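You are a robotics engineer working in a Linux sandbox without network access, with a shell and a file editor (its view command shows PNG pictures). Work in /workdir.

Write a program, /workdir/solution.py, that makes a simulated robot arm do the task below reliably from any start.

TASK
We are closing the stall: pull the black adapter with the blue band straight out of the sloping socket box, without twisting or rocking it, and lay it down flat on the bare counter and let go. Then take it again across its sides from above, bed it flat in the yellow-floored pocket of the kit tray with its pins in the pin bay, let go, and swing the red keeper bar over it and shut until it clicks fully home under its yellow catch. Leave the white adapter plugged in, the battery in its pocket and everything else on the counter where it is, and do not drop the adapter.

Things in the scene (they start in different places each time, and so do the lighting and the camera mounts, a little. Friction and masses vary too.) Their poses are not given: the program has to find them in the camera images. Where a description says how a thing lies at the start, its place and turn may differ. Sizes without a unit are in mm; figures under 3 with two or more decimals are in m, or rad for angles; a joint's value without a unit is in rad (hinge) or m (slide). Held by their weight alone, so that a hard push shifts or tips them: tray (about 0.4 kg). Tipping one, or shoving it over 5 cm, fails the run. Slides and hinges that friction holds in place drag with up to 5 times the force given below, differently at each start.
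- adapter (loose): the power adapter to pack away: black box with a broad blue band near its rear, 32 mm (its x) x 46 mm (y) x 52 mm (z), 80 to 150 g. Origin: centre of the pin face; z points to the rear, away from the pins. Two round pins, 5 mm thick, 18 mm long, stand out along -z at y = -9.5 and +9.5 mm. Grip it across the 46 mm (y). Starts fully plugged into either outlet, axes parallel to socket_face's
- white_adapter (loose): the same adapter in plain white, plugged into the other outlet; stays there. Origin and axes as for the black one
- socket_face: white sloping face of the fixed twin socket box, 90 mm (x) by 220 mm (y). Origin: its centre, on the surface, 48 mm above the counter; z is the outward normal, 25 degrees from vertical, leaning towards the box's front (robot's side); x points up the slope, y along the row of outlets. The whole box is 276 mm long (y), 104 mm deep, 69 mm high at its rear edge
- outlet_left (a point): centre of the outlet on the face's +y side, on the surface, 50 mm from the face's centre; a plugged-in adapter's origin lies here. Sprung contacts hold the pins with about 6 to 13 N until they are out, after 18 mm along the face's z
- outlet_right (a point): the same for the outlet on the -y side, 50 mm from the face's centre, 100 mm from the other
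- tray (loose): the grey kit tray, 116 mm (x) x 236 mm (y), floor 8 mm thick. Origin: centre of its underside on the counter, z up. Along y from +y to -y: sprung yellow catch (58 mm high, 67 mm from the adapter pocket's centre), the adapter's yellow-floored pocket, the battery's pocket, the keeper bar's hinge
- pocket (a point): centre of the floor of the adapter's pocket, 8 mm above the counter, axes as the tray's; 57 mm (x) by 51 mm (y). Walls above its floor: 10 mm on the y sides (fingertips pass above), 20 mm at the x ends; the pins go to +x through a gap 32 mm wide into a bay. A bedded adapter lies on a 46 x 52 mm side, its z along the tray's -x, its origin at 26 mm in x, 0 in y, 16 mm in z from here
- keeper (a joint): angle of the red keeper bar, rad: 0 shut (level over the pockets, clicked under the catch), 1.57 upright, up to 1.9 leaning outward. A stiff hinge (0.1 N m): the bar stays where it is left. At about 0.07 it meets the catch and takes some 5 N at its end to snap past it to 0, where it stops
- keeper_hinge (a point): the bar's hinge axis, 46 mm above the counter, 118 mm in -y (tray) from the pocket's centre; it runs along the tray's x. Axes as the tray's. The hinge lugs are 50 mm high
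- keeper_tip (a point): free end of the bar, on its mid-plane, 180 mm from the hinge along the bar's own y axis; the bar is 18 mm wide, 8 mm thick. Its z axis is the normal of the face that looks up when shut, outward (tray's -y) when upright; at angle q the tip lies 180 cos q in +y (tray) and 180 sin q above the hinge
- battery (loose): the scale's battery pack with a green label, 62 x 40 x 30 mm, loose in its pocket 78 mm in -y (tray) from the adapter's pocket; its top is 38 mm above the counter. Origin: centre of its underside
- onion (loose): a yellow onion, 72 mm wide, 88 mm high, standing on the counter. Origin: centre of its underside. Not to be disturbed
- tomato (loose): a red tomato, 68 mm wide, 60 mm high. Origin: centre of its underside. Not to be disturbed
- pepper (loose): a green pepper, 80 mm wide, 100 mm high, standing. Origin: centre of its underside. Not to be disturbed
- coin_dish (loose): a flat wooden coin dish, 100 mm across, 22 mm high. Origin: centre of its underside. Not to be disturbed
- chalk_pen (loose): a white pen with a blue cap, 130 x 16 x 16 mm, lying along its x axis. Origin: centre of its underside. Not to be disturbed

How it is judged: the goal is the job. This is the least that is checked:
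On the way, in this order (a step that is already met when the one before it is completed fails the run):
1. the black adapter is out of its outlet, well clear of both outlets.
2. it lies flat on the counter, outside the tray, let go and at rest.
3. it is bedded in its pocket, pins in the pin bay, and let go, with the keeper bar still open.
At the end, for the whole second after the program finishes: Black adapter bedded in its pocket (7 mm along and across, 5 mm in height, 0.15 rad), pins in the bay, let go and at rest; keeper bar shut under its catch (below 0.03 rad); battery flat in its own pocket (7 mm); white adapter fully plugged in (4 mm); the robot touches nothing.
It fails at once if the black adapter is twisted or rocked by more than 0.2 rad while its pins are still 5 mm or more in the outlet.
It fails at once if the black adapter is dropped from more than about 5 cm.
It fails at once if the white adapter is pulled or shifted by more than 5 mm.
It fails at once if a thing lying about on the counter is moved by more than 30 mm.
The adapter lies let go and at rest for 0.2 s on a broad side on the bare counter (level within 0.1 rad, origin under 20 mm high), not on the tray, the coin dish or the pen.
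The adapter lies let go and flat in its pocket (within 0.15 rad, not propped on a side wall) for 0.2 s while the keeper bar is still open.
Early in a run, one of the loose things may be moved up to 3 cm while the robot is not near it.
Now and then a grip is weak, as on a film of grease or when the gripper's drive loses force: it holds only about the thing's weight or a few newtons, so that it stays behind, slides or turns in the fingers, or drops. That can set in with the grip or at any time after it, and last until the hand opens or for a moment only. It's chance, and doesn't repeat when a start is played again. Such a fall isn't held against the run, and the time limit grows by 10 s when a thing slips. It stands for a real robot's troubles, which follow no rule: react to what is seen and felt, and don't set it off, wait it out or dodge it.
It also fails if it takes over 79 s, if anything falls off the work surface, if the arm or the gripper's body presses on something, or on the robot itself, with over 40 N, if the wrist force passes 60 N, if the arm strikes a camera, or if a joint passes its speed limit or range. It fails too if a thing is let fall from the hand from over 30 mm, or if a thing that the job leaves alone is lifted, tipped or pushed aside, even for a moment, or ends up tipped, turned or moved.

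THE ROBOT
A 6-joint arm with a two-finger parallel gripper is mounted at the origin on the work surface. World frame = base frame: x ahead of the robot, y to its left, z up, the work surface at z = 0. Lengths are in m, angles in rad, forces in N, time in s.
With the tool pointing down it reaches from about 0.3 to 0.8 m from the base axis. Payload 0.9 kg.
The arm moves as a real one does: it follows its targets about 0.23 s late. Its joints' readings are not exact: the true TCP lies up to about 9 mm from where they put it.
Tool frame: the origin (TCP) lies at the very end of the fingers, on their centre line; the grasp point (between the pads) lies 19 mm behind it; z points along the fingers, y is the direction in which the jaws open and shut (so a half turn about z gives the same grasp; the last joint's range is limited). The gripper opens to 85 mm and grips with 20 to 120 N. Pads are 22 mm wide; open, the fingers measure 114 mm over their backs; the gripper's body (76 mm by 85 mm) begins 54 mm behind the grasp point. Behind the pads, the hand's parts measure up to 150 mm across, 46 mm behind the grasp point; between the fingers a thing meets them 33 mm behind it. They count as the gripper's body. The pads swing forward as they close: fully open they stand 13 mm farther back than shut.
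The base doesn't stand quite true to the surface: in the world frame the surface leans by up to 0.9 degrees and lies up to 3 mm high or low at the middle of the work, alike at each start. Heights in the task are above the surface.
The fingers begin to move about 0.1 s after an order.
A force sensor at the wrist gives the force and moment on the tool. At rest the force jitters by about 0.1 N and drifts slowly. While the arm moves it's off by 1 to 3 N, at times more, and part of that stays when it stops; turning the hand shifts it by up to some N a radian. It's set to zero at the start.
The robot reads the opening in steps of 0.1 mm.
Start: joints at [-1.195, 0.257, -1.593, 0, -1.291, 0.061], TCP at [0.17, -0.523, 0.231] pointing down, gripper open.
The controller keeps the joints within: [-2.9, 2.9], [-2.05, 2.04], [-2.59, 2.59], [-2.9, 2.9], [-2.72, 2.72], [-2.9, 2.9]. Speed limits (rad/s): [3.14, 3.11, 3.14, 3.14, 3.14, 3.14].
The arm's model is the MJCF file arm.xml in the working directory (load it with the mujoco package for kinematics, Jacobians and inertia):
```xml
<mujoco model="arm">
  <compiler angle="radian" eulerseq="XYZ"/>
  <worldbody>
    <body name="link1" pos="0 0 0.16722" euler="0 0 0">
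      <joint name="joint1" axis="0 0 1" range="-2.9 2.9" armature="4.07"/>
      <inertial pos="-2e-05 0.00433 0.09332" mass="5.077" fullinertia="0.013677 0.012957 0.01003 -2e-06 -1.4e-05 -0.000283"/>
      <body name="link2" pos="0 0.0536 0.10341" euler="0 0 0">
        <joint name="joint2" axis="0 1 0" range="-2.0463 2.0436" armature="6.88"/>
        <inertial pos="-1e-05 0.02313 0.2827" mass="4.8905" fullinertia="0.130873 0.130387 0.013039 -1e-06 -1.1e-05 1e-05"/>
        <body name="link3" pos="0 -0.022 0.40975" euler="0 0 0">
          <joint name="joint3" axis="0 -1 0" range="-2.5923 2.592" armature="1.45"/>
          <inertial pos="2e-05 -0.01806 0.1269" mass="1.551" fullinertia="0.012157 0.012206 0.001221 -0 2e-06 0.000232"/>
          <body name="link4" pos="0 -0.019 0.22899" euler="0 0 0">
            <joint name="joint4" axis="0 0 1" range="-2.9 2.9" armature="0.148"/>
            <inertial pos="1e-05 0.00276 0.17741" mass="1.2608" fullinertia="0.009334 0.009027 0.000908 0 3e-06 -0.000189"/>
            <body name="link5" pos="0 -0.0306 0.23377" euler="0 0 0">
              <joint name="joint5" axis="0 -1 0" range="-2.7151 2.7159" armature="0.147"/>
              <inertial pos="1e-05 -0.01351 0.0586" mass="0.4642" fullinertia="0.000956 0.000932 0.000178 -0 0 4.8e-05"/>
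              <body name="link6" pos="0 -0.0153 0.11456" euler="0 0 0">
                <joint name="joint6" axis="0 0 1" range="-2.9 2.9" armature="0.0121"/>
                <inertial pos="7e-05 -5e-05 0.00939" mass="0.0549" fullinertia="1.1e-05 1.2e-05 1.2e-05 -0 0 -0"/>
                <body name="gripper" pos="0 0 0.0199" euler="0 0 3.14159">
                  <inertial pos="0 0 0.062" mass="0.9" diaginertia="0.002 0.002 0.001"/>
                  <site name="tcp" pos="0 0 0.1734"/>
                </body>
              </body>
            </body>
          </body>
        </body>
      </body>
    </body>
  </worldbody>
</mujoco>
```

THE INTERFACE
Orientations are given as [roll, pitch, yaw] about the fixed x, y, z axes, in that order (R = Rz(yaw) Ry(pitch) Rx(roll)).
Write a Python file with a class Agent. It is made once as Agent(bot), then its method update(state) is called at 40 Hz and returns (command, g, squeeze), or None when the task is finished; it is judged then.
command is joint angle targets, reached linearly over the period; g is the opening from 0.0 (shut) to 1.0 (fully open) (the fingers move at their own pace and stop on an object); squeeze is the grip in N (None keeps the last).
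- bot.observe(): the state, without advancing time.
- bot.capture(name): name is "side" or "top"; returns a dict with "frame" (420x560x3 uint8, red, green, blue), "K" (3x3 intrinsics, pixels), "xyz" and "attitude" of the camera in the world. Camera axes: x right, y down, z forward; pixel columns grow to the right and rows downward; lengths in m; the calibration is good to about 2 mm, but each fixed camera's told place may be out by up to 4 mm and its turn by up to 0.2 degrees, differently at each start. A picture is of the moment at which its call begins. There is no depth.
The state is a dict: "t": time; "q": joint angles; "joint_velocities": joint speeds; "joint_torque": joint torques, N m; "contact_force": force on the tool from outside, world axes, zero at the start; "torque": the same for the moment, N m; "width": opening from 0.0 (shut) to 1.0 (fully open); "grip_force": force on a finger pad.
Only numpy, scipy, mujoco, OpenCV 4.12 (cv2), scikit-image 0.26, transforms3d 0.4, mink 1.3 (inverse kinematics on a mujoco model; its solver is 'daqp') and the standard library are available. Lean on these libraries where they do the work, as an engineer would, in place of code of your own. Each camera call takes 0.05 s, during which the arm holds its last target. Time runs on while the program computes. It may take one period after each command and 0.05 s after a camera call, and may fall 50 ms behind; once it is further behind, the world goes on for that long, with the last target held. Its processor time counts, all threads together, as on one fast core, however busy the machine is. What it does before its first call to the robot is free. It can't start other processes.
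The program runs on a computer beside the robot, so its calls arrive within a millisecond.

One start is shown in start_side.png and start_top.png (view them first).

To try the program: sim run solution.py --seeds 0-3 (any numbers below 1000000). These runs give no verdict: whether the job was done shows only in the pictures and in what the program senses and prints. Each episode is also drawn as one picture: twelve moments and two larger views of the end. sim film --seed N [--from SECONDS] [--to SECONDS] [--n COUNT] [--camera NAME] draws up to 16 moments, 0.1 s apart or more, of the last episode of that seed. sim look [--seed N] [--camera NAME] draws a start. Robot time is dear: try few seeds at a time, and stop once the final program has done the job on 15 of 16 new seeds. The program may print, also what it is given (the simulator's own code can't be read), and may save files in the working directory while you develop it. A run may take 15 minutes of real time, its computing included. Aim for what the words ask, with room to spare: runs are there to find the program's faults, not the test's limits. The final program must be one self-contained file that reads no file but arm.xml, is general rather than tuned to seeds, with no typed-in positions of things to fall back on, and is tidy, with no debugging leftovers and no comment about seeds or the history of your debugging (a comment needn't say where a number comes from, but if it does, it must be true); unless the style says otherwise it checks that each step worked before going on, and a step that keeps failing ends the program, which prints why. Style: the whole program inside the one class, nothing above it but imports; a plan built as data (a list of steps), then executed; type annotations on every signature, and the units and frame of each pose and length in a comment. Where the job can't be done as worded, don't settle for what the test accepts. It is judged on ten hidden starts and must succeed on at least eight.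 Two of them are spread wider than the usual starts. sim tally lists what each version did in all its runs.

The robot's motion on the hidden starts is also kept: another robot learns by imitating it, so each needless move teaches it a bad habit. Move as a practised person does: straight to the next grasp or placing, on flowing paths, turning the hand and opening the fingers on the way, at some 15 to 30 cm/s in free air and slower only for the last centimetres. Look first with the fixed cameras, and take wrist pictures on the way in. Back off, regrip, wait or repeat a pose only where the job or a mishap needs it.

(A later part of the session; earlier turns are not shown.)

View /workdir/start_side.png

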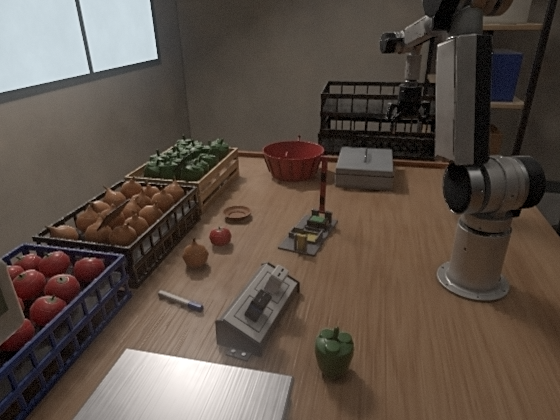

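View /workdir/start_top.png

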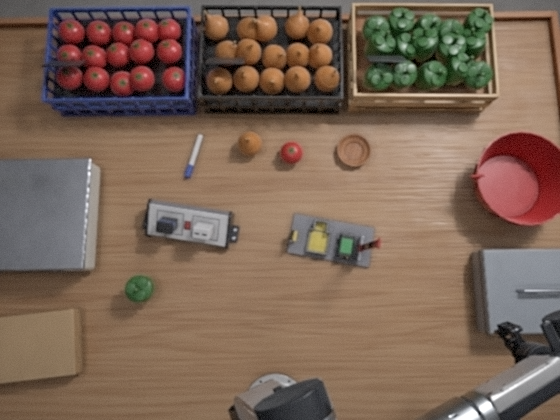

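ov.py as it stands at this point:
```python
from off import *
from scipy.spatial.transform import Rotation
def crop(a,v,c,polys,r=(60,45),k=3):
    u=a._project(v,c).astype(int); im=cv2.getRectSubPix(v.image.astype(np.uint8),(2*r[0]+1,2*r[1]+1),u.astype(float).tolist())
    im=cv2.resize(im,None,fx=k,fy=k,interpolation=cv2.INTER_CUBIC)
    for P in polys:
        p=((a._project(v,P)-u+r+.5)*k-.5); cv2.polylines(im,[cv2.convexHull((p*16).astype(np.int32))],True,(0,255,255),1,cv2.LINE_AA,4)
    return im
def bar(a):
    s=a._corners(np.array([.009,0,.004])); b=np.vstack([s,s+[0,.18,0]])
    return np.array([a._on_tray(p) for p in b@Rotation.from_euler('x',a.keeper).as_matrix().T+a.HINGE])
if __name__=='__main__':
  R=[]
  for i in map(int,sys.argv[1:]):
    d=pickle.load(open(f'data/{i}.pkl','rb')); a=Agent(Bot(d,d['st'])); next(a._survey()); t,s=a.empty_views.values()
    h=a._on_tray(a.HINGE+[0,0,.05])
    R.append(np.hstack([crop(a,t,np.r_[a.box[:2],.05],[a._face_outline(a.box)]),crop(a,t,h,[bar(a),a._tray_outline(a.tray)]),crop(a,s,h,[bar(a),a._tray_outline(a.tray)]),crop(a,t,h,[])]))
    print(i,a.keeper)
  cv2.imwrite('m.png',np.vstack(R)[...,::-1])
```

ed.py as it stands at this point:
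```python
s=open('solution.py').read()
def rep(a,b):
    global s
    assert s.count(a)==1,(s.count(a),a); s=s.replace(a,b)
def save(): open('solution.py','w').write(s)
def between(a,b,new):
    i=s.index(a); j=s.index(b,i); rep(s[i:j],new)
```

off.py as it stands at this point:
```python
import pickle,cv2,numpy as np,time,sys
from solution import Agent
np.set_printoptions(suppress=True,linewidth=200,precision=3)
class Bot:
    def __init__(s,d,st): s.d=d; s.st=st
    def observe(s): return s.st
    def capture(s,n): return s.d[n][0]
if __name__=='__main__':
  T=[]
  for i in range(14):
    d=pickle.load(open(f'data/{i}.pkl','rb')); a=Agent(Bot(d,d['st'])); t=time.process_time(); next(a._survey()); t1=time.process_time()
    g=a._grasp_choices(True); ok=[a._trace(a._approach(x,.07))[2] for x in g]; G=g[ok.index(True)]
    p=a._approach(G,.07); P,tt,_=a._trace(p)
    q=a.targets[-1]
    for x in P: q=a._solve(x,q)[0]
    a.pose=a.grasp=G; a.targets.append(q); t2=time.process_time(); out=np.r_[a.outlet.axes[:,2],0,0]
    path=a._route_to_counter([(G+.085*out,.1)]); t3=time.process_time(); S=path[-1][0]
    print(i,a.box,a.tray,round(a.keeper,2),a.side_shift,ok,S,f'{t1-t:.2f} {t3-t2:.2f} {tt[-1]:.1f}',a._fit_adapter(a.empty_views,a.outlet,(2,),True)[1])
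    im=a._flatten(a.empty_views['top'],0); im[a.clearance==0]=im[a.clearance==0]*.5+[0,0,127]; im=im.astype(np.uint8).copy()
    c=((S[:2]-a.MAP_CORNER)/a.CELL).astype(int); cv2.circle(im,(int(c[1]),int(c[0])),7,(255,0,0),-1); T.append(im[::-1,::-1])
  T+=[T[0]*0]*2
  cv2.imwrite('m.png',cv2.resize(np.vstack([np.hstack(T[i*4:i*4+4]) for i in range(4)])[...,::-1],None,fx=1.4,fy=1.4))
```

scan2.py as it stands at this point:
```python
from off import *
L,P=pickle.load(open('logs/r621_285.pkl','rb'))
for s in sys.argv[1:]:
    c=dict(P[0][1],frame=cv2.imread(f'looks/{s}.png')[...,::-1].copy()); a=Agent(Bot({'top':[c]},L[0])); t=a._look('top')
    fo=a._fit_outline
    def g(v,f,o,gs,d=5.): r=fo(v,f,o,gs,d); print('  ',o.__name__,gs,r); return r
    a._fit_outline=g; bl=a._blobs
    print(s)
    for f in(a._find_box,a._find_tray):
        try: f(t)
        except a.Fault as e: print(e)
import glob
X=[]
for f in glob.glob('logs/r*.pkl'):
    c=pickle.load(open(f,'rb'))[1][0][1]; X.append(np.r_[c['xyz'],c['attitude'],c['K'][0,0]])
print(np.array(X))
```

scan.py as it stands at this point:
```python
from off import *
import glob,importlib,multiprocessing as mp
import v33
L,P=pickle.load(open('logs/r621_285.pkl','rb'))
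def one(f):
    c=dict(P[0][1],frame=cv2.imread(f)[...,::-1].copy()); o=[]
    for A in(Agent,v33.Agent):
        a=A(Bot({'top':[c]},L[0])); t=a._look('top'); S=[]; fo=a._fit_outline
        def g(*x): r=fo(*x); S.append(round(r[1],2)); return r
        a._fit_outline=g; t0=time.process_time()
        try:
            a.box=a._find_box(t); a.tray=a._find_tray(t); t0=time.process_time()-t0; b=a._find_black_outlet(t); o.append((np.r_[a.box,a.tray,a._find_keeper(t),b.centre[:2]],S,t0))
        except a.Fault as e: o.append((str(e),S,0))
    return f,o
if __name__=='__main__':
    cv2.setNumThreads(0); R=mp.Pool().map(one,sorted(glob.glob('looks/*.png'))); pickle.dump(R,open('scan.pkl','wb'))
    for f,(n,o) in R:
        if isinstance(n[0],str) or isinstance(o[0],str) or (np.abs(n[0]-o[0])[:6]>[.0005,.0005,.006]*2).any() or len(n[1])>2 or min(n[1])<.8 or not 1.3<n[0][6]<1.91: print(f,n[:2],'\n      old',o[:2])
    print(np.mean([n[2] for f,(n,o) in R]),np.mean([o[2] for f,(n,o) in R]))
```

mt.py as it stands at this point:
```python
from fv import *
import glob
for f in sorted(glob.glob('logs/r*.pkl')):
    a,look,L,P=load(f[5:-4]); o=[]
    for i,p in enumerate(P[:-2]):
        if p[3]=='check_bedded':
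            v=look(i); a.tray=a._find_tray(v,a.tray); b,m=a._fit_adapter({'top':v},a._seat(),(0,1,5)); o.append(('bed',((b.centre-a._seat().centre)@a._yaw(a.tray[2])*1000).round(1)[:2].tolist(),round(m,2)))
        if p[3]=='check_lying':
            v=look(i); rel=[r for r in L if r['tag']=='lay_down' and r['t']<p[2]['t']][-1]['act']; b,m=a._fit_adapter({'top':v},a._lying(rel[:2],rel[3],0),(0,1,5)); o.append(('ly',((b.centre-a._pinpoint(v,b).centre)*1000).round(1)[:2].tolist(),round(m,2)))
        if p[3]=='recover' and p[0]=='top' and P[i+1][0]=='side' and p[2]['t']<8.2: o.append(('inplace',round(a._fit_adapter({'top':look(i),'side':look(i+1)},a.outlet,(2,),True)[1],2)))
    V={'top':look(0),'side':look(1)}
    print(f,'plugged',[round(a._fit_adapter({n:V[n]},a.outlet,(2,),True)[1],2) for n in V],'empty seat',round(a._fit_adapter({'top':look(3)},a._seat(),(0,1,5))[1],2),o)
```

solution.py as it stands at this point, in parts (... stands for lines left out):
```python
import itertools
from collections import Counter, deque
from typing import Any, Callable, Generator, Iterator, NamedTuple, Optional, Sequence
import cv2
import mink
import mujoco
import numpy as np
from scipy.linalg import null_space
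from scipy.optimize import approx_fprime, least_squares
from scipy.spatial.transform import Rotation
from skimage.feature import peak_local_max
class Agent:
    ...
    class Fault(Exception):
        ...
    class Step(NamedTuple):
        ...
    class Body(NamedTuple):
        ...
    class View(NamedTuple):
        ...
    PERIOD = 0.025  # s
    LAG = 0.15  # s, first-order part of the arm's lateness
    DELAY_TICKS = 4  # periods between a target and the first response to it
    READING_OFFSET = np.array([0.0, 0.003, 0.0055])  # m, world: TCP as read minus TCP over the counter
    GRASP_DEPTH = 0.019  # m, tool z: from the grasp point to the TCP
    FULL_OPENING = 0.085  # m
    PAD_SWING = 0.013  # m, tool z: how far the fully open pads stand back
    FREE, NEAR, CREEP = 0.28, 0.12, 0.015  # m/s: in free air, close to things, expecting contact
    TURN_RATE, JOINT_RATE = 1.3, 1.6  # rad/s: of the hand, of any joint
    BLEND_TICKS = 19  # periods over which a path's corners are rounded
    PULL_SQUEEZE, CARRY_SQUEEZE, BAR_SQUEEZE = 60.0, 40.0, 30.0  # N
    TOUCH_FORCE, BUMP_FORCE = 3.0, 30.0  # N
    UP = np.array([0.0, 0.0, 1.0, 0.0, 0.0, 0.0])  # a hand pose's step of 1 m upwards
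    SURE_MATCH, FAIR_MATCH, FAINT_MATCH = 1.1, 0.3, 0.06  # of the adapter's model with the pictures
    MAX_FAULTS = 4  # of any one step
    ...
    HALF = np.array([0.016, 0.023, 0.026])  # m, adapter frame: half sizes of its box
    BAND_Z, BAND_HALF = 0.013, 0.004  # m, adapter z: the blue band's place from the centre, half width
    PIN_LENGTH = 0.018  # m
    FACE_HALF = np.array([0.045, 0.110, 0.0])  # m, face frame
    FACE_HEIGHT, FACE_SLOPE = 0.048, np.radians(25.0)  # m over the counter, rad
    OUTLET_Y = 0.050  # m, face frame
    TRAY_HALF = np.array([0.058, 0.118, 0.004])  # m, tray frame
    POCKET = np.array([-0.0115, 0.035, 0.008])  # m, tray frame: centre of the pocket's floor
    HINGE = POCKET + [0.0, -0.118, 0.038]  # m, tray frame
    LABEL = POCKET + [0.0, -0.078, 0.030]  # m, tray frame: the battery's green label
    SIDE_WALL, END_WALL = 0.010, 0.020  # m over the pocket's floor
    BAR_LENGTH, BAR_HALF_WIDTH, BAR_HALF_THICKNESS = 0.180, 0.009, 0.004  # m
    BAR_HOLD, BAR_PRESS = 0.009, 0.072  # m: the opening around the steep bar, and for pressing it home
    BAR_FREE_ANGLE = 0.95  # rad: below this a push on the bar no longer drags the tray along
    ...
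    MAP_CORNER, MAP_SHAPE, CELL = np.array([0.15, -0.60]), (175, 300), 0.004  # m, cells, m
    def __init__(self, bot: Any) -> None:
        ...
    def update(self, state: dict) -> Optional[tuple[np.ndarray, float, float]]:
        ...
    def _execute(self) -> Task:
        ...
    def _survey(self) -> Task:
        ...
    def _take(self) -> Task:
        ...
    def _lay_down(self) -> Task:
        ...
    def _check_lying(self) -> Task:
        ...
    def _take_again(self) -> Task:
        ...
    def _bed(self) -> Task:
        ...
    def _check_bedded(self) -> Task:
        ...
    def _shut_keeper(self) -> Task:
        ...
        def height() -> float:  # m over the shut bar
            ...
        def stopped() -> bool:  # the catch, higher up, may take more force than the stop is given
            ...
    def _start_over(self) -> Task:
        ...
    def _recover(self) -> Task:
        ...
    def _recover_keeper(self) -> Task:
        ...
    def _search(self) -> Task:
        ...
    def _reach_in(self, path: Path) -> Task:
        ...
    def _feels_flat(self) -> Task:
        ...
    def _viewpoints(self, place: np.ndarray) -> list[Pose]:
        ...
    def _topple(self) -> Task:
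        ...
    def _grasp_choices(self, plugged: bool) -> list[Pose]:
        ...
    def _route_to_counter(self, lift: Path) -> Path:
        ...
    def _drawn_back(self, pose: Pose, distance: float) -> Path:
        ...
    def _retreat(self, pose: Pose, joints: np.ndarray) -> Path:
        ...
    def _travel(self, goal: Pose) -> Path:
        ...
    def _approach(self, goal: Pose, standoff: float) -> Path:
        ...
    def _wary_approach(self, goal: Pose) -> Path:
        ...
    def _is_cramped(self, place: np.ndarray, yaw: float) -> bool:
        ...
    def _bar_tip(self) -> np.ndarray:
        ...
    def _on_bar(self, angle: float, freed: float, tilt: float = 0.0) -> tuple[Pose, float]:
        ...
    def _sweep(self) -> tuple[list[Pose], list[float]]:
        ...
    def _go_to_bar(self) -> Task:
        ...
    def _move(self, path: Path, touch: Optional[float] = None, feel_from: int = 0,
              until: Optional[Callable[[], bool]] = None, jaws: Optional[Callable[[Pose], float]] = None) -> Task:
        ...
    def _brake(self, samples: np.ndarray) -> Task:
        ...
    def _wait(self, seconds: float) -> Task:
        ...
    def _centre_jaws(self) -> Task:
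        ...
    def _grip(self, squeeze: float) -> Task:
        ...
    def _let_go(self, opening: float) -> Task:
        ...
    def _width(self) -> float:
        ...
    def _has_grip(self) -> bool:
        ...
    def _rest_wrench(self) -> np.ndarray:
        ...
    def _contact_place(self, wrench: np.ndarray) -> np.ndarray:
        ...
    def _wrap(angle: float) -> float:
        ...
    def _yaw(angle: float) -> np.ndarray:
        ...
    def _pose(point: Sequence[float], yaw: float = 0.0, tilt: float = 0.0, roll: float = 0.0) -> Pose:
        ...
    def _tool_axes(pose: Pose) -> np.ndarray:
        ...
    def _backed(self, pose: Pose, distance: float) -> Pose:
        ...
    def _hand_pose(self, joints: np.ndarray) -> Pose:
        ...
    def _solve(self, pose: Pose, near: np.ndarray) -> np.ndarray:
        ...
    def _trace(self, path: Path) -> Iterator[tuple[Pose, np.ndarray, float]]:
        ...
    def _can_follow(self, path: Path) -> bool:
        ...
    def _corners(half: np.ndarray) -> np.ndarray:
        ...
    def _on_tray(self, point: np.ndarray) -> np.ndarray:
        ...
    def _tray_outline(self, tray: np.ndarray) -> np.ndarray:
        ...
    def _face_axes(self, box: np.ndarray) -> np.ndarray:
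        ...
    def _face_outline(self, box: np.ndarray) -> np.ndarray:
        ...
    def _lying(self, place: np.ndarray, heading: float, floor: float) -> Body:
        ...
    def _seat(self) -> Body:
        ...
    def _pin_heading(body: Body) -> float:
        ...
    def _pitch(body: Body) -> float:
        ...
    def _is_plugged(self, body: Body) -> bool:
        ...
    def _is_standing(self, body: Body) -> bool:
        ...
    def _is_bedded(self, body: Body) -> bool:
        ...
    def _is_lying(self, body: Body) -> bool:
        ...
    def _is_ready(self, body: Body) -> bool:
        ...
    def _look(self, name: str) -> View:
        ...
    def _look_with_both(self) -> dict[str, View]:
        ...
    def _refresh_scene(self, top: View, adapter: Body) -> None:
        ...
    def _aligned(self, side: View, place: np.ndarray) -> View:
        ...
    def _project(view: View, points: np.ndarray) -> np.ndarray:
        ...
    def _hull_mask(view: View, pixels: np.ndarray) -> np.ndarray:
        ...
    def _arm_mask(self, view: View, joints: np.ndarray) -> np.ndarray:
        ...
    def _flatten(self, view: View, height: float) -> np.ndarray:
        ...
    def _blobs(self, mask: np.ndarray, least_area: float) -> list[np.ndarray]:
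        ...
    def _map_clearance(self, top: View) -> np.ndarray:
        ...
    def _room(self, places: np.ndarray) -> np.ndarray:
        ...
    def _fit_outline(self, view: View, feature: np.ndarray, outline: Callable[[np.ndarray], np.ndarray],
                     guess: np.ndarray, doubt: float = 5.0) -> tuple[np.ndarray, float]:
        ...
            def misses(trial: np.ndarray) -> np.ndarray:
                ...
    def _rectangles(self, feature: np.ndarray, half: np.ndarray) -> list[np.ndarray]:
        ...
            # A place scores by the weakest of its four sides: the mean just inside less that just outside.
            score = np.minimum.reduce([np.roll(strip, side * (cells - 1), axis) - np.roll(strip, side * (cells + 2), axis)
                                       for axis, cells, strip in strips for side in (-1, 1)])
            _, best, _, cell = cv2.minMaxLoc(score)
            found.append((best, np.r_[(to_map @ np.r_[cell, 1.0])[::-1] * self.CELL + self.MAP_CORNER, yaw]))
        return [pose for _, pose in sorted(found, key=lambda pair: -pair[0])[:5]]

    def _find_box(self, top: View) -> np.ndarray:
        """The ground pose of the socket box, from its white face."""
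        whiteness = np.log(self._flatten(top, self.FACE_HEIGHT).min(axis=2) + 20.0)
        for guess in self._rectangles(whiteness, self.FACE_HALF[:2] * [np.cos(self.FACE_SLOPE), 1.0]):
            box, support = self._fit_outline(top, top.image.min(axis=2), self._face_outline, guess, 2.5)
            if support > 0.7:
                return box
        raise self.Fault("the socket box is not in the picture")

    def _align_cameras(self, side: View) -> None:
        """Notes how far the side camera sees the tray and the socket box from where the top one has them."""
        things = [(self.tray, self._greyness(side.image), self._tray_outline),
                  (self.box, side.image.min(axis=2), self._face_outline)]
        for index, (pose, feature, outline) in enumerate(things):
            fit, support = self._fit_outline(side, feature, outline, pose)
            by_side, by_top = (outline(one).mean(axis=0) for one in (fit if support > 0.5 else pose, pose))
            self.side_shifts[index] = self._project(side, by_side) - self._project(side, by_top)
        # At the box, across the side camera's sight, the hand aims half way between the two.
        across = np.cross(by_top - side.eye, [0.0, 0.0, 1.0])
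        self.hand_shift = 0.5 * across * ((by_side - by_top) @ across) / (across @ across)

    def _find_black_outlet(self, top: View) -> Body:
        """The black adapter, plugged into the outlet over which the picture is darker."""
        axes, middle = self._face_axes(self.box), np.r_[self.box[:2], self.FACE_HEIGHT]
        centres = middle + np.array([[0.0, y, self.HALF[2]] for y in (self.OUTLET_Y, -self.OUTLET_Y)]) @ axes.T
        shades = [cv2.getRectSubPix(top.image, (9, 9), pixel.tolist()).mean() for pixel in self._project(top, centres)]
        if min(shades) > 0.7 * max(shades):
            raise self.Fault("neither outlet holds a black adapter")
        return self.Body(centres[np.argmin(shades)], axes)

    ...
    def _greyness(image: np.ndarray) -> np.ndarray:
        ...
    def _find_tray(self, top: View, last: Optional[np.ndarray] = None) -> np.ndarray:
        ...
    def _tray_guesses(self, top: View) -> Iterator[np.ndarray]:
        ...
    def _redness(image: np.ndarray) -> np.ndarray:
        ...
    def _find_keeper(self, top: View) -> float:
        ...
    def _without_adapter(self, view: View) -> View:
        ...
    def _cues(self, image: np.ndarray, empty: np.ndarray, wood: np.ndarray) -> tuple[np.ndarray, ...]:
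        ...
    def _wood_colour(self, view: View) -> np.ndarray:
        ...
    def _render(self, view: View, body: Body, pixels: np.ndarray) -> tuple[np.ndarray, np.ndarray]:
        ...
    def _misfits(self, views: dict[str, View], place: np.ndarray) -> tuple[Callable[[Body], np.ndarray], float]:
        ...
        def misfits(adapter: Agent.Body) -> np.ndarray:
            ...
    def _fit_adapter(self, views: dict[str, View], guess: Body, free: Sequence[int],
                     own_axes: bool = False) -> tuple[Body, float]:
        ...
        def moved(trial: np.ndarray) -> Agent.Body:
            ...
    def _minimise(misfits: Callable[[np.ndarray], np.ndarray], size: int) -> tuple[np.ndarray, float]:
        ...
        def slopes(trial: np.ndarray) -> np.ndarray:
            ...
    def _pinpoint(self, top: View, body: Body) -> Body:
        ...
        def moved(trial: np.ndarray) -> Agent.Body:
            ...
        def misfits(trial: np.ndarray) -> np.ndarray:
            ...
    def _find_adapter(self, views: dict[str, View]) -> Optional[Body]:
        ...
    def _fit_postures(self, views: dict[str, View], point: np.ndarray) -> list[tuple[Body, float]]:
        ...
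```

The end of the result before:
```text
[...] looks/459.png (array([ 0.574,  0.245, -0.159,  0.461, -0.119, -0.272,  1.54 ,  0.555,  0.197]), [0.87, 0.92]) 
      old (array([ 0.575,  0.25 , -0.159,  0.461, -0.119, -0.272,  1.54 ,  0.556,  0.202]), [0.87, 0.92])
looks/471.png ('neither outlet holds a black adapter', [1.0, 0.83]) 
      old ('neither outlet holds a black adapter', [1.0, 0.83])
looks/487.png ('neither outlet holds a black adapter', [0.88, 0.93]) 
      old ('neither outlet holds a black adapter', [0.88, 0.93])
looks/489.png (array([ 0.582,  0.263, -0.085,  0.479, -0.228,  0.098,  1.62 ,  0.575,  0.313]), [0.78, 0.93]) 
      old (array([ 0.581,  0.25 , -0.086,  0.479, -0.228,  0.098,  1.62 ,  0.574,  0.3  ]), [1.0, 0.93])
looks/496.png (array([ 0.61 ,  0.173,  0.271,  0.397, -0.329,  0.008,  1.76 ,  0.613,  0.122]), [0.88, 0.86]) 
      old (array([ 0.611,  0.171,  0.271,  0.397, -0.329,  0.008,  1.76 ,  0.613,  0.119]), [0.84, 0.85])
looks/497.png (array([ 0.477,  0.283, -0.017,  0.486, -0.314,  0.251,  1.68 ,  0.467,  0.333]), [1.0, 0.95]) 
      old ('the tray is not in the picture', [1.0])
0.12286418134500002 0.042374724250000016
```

```bash
cd /workdir && cat > scan3.py <<'E'
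from ov import *
L,P=pickle.load(open('logs/r621_285.pkl','rb')); R=[]
for s in sys.argv[1:]:
    c=dict(P[0][1],frame=cv2.imread(f'looks/{s}.png')[...,::-1].copy()); a=Agent(Bot({'top':[c]},L[0])); t=a._look('top')
    a.box=a._find_box(t); im=crop(a,t,np.r_[a.box[:2],.05],[],(62,32),4); 
    u=a._project(t,np.r_[a.box[:2],.05]).astype(int)
    for p in a._project(t,np.vstack([a._face_outline(a.box),np.r_[a.box[:2],.048]])): cv2.circle(im,((p-u+(62,32)+.5)*4-.5).round().astype(int).tolist(),2,(0,255,0),-1)
    cv2.putText(im,s,(5,20),0,.7,(255,255,0),2); R.append(im)
while len(R)%4: R.append(R[0]*0)
cv2.imwrite('m.png',np.vstack([np.hstack(R[i:i+4]) for i in range(0,len(R),4)])[...,::-1])
E
python scan3.py 375 432 471 487 369 390 405 412 413 421 442 459 489 321 496 325
```

View /workdir/m.png

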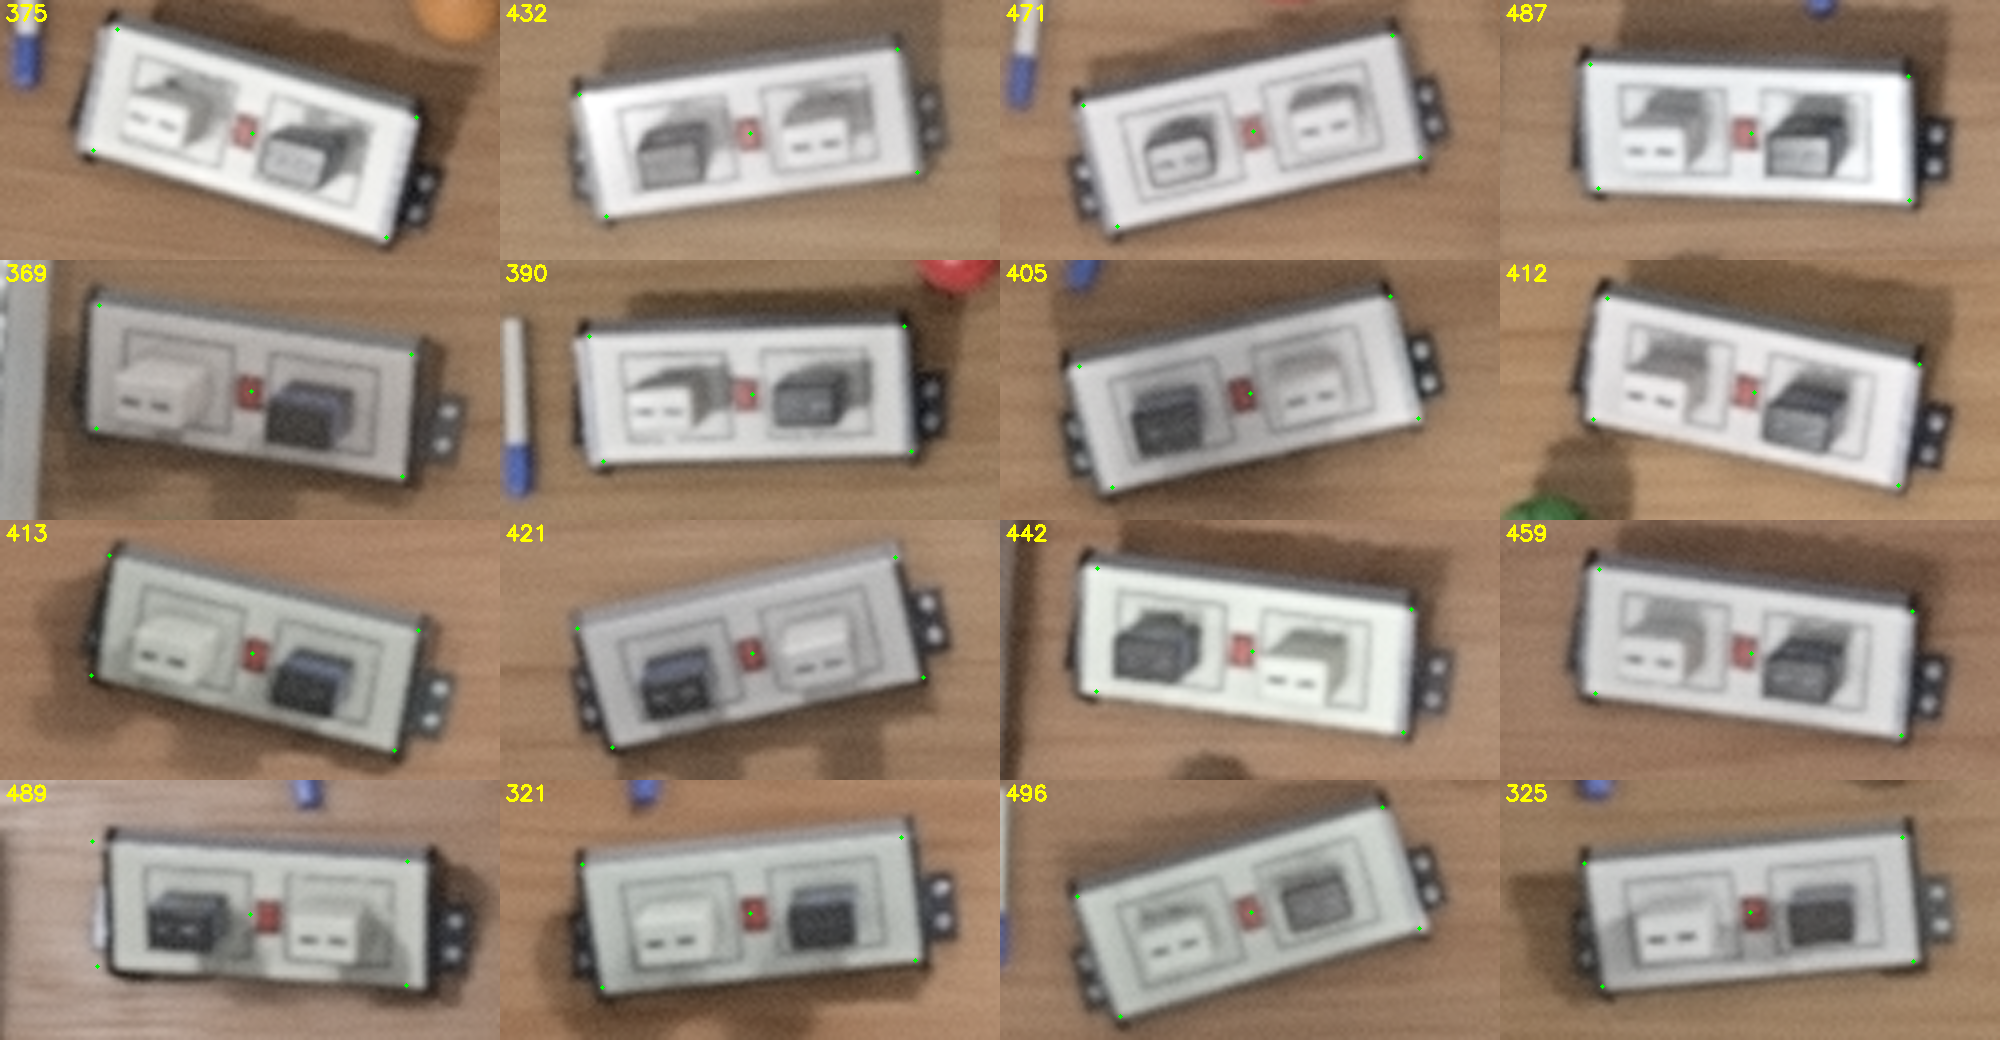

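```bash
cd /workdir && python - <<'E'
from ed import *
between('    def _find_box(','    def _align_cameras','''    def _find_box(self, top: View) -> np.ndarray:
        """The ground pose of the socket box, from its white face and the red switch in the middle of that."""
        flat = self._flatten(top, self.FACE_HEIGHT)
        whiteness = np.log(flat.min(axis=2) + 20.0)
        for guess in self._rectangles(whiteness, self.FACE_HALF[:2] * [np.cos(self.FACE_SLOPE), 1.0]):
            row, column = (guess[:2] - self.MAP_CORNER) / self.CELL
            patch = cv2.getRectSubPix(flat, (17, 11), (column, row))
            red = patch[..., 0] - patch[..., 1]
            red = cv2.moments(np.maximum(red - np.median(red) - 12.0, 0.0))
            if red["m00"] < 100.0:
                continue
            switch = guess[:2] + self.CELL * (np.array([red["m01"], red["m10"]]) / red["m00"] - [5, 8])
            box, support = self._fit_outline(top, top.image.min(axis=2), self._face_outline, np.r_[switch, guess[2]], 2.5)
            if support > 0.65:
                along = self._yaw(box[2])[:2, 1]  # a glint on an end cap can make the face seem longer
                self.dbg = ((switch - box[:2]) @ self._yaw(box[2])[:2, :2], red["m00"])
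                return np.r_[box[:2] + along * ((switch - box[:2]) @ along), box[2]]
        raise self.Fault("the socket box is not in the picture")

''')
between('        shades = [cv2','        return self.Body(centres[np.argmin','''        outlines = [self._project(top, centre + self._corners(self.HALF) @ axes.T) for centre in centres]
        # Its rear may glint as brightly as the white one's, but then its sides are still dark.
        shades = [np.percentile(top.image[self._hull_mask(top, outline)], 20) for outline in outlines]
        self.dbg2=min(shades)/max(shades)
        if min(shades) > 0.9 * max(shades):
            raise self.Fault("neither outlet holds a black adapter")
''')
save()
E
cat > scan4.py <<'E'
from off import *
import glob,multiprocessing as mp
L,P=pickle.load(open('logs/r621_285.pkl','rb')); old=dict(pickle.load(open('scan.pkl','rb')))
def one(f):
    if f.endswith('png'): c=dict(P[0][1],frame=cv2.imread(f)[...,::-1].copy())
    elif f[0]=='d': c=pickle.load(open(f,'rb'))['top'][0]
    else: c=pickle.load(open(f,'rb'))[1][0][1]
    a=Agent(Bot({'top':[c]},L[0])); t=a._look('top'); S=[]; fo=a._fit_outline
    def g(*x): r=fo(*x); S.append(round(r[1],2)); return r
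    a._fit_outline=g
    try: a.box=a._find_box(t); b=a._find_black_outlet(t)
    except a.Fault as e: print(f,e); return None
    if f in old and not isinstance(old[f][0][0],str) and np.linalg.norm(old[f][0][0][7:]-b.centre[:2])>.003: print(f,'differs',old[f][0][0][7:]-b.centre[:2])
    return f,np.r_[a.dbg[0]*1000,a.dbg[1],a.dbg2,S[-1],len(S),a.box]
if __name__=='__main__':
  for pat in(['looks/*.png'],['logs/r*.pkl','data/*.pkl']):
    R=[r for r in mp.Pool().map(one,sorted(sum((glob.glob(p) for p in pat),[]))) if r]; X=np.array([r[1] for r in R])
    print(np.percentile(X,[0,5,25,50,75,95,100],axis=0))
    G=X[X[:,4]>.97]; print(G[:,:2].mean(0),G[:,:2].std(0),np.polyfit(G[:,7],G[:,1],1))
    print([(f,round(x[3],2)) for f,x in R if x[3]>.62])
E
python scan4.py
```

```text
looks/309.png differs [ 0.    -0.006]
looks/393.png differs [-0.001 -0.003]
looks/439.png differs [-0.     0.007]
looks/442.png differs [-0.001 -0.007]
looks/360.png differs [ 0.    -0.006]
looks/459.png differs [-0.001 -0.006]
looks/468.png differs [-0.001 -0.005]
looks/405.png differs [ 0.001 -0.006]
looks/412.png differs [-0.001 -0.005]
looks/378.png differs [-0.002 -0.006]
looks/389.png differs [ 0.    -0.005]
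looks/390.png differs [-0.    -0.004]
looks/453.png differs [ 0.001 -0.004]
looks/489.png differs [0.001 0.012]
[[ -1.647  -6.647 188.959   0.323   0.85    1.      0.392   0.107  -0.34 ]
 [ -1.294  -0.674 263.199   0.363   0.88    1.      0.432   0.118  -0.283]
 [ -0.99   -0.165 411.535   0.41    0.98    1.      0.49    0.165  -0.166]
 [ -0.754   0.396 539.275   0.458   1.      1.      0.535   0.211  -0.003]
 [ -0.548   0.976 633.633   0.541   1.      1.      0.586   0.276   0.134]
 [ -0.289   2.509 744.769   0.71    1.      1.      0.645   0.326   0.254]
 [  0.081   6.266 872.915   0.856   1.      2.      0.669   0.374   0.284]]
[-0.786  0.371] [0.32  0.798] [-1.906  0.794]
[('looks/300.png', np.float64(0.86)), ('looks/322.png', np.float64(0.75)), ('looks/335.png', np.float64(0.68)), ('looks/341.png', np.float64(0.65)), ('looks/351.png', np.float64(0.71)), ('looks/358.png', np.float64(0.62)), ('looks/360.png', np.float64(0.72)), ('looks/375.png', np.float64(0.72)), ('looks/378.png', np.float64(0.71)), ('looks/389.png', np.float64(0.65)), ('looks/390.png', np.float64(0.76)), ('looks/391.png', np.float64(0.64)), ('looks/393.png', np.float64(0.72)), ('looks/396.png', np.float64(0.67)), ('looks/397.png', np.float64(0.66)), ('looks/412.png', np.float64(0.67)), ('looks/417.png', np.float64(0.71)), ('looks/422.png', np.float64(0.65)), ('looks/430.png', np.float64(0.64)), ('looks/432.png', np.float64(0.8)), ('looks/439.png', np.float64(0.66)), ('looks/453.png', np.float64(0.73)), ('looks/459.png', np.float64(0.62)), ('looks/468.png', np.float64(0.69)), ('looks/471.png', np.float64(0.73)), ('looks/487.png', np.float64(0.67)), ('looks/490.png', np.float64(0.66)), ('looks/491.png', np.float64(0.66)), ('looks/496.png', np.float64(0.69))]
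[[ -1.514  -0.618 262.802   0.337   0.87    1.      0.429   0.113  -0.293]
 [ -1.469  -0.48  351.58    0.377   0.907   1.      0.446   0.134  -0.283]
 [ -1.116  -0.218 484.841   0.42    1.      1.      0.469   0.171  -0.244]
 [ -0.875   0.471 539.072   0.472   1.      1.      0.522   0.226  -0.142]
 [ -0.673   1.007 597.693   0.534   1.      1.      0.561   0.296   0.048]
 [ -0.459   5.076 707.665   0.703   1.      1.      0.63    0.31    0.226]
 [ -0.198   6.403 721.05    0.714   1.      1.      0.675   0.325   0.269]]
[-0.918  0.552] [0.327 1.228] [ 2.941 -0.107]
[('data/0.pkl', np.float64(0.62)), ('data/1.pkl', np.float64(0.7)), ('data/10.pkl', np.float64(0.71)), ('logs/r429_110.pkl', np.float64(0.68)), ('logs/r447_291.pkl', np.float64(0.7)), ('logs/r449_305.pkl', np.float64(0.62)), ('logs/r545_244.pkl', np.float64(0.71)), ('logs/r583_264.pkl', np.float64(0.69))]
```

```bash
cd /workdir && cat > scan5.py <<'E'
from ov import *
import glob,multiprocessing as mp
L,P=pickle.load(open('logs/r621_285.pkl','rb'))
def one(f):
    c=dict(P[0][1],frame=cv2.imread(f)[...,::-1].copy()); a=Agent(Bot({'top':[c]},L[0])); t=a._look('top'); a.box=a._find_box(t); a.tray=a._find_tray(t); a.keeper=a._find_keeper(t)
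    ax=a._face_axes(a.box); C=np.r_[a.box[:2],.048]+np.array([[0,y,.026] for y in(.05,-.05)])@ax.T
    s=np.array([np.percentile(t.image[a._hull_mask(t,a._project(t,c+a._corners(a.HALF)@ax.T))],[4,7,10,15,20,30]) for c in C])
    h=a._on_tray(a.HINGE+[0,0,.09]); im=np.hstack([crop(a,t,h,[],(30,20),3),crop(a,t,h,[bar(a)],(30,20),3)]); cv2.putText(im,f[6:9]+' %.2f'%a.keeper,(3,14),0,.5,(255,255,0),1)
    red=a._redness(t.image); m=a._hull_mask(t,a._project(t,bar(a)))
    return f,np.log(s[0]/s[1]),im,(red[m]-np.median(red)).mean()
if __name__=='__main__':
    R=mp.Pool().map(one,sorted(glob.glob('looks/*.png'))); X=np.array([r[1] for r in R]); sg=np.sign(X.sum(1))[:,None]
    print(np.exp(-np.sort(X*sg,axis=0)[:4])); print([(r[0],r[1]) for r in R if r[0][6:9] in('300','375','432','471','487')])
    I=[r[2] for r in sorted(R,key=lambda r:r[3])[:40]]
    cv2.imwrite('m.png',np.vstack([np.hstack(I[i:i+5]) for i in range(0,40,5)])[...,::-1])
E
python scan5.py
```

View /workdir/m.png

```text
[[0.887 0.89  0.884 0.881 0.856 0.781]
 [0.838 0.833 0.811 0.8   0.801 0.766]
 [0.802 0.788 0.777 0.78  0.758 0.759]
 [0.795 0.782 0.777 0.736 0.748 0.744]]
[('looks/300.png', array([0.12 , 0.117, 0.123, 0.127, 0.155, 0.276])), ('looks/375.png', array([0.384, 0.354, 0.338, 0.343, 0.33 , 0.318])), ('looks/432.png', array([-0.176, -0.182, -0.21 , -0.223, -0.221, -0.266])), ('looks/471.png', array([-0.247, -0.246, -0.252, -0.307, -0.319, -0.247])), ('looks/487.png', array([0.513, 0.484, 0.494, 0.458, 0.406, 0.316]))]
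```

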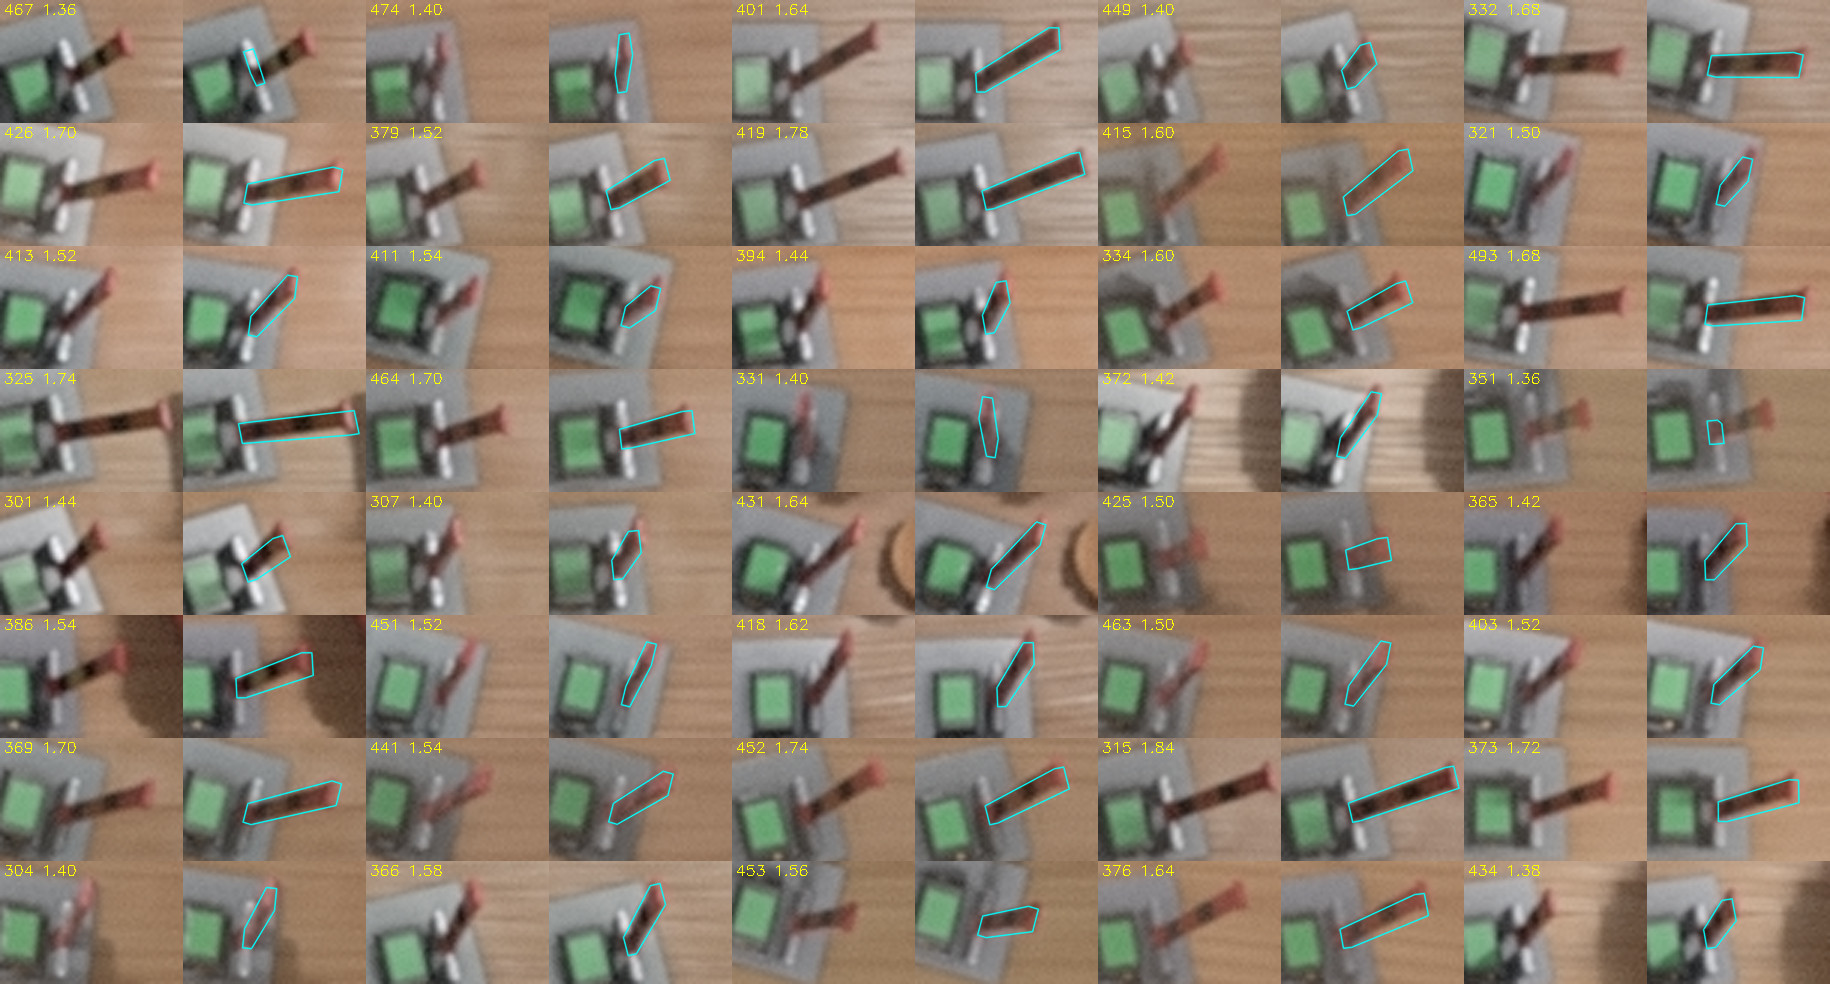

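```bash
cd /workdir && python - <<'E'
from ed import *
rep('''                self.dbg = ((switch - box[:2]) @ self._yaw(box[2])[:2, :2], red["m00"])
''','')
rep('''        self.dbg2=min(shades)/max(shades)
''','')
rep('outline)], 20)','outline)], 30)')
save()
E
cat > scan6.py <<'E'
from ov import *
import glob,multiprocessing as mp
L,P=pickle.load(open('logs/r621_285.pkl','rb'))
V=[(.045,-.07),(.045,-.02),(.03,-.03),(.03,-.02),(.025,-.025),(.02,-.02)]
def one(f):
    if f.endswith('png'): c=dict(P[0][1],frame=cv2.imread(f)[...,::-1].copy())
    else: c=pickle.load(open(f,'rb'))[1][0][1]
    a=Agent(Bot({'top':[c]},L[0])); t=a._look('top'); a.tray=a._find_tray(t); red=a._redness(t.image); red-=np.median(red); A=np.arange(0,1.92,.02); M=[]
    for a.keeper in A: M.append(a._hull_mask(t,a._project(t,bar(a))))
    o=[]
    for b,lo in V:
        s=np.clip(red-b,lo,.1)*(t.image[...,0]>55); S=np.array([s[m].sum() for m in M]); k=S.argmax(); o.append((A[k],S[k]-S[np.abs(A-A[k])>.1].max()))
    return f,np.array(o)
if __name__=='__main__':
    R=mp.Pool().map(one,sorted(glob.glob('looks/*.png')+glob.glob('logs/r*.pkl'))); X=np.array([r[1] for r in R])
    for f,o in R:
        if np.ptp(o[:,0])>.05: print(f,o[:,0],o[:,1])
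    print(np.percentile(X[:,:,1],[1,5,20],axis=0),(X[:,:,0]-X[:,:1,0]).mean(0))
E
python scan6.py
```

```text
looks/351.png [1.36 1.36 1.36 1.36 1.6  1.6 ] [1.633 1.255 0.476 0.28  0.154 0.784]
looks/467.png [1.36 1.62 1.64 1.64 1.64 1.64] [0.783 1.377 1.759 2.263 2.357 2.012]
[[0.906 0.921 1.19  0.936 0.96  0.843]
 [1.819 1.331 1.76  1.439 1.55  1.284]
 [3.108 2.232 2.728 2.392 2.57  2.403]] [0.    0.002 0.007 0.007 0.01  0.012]
```

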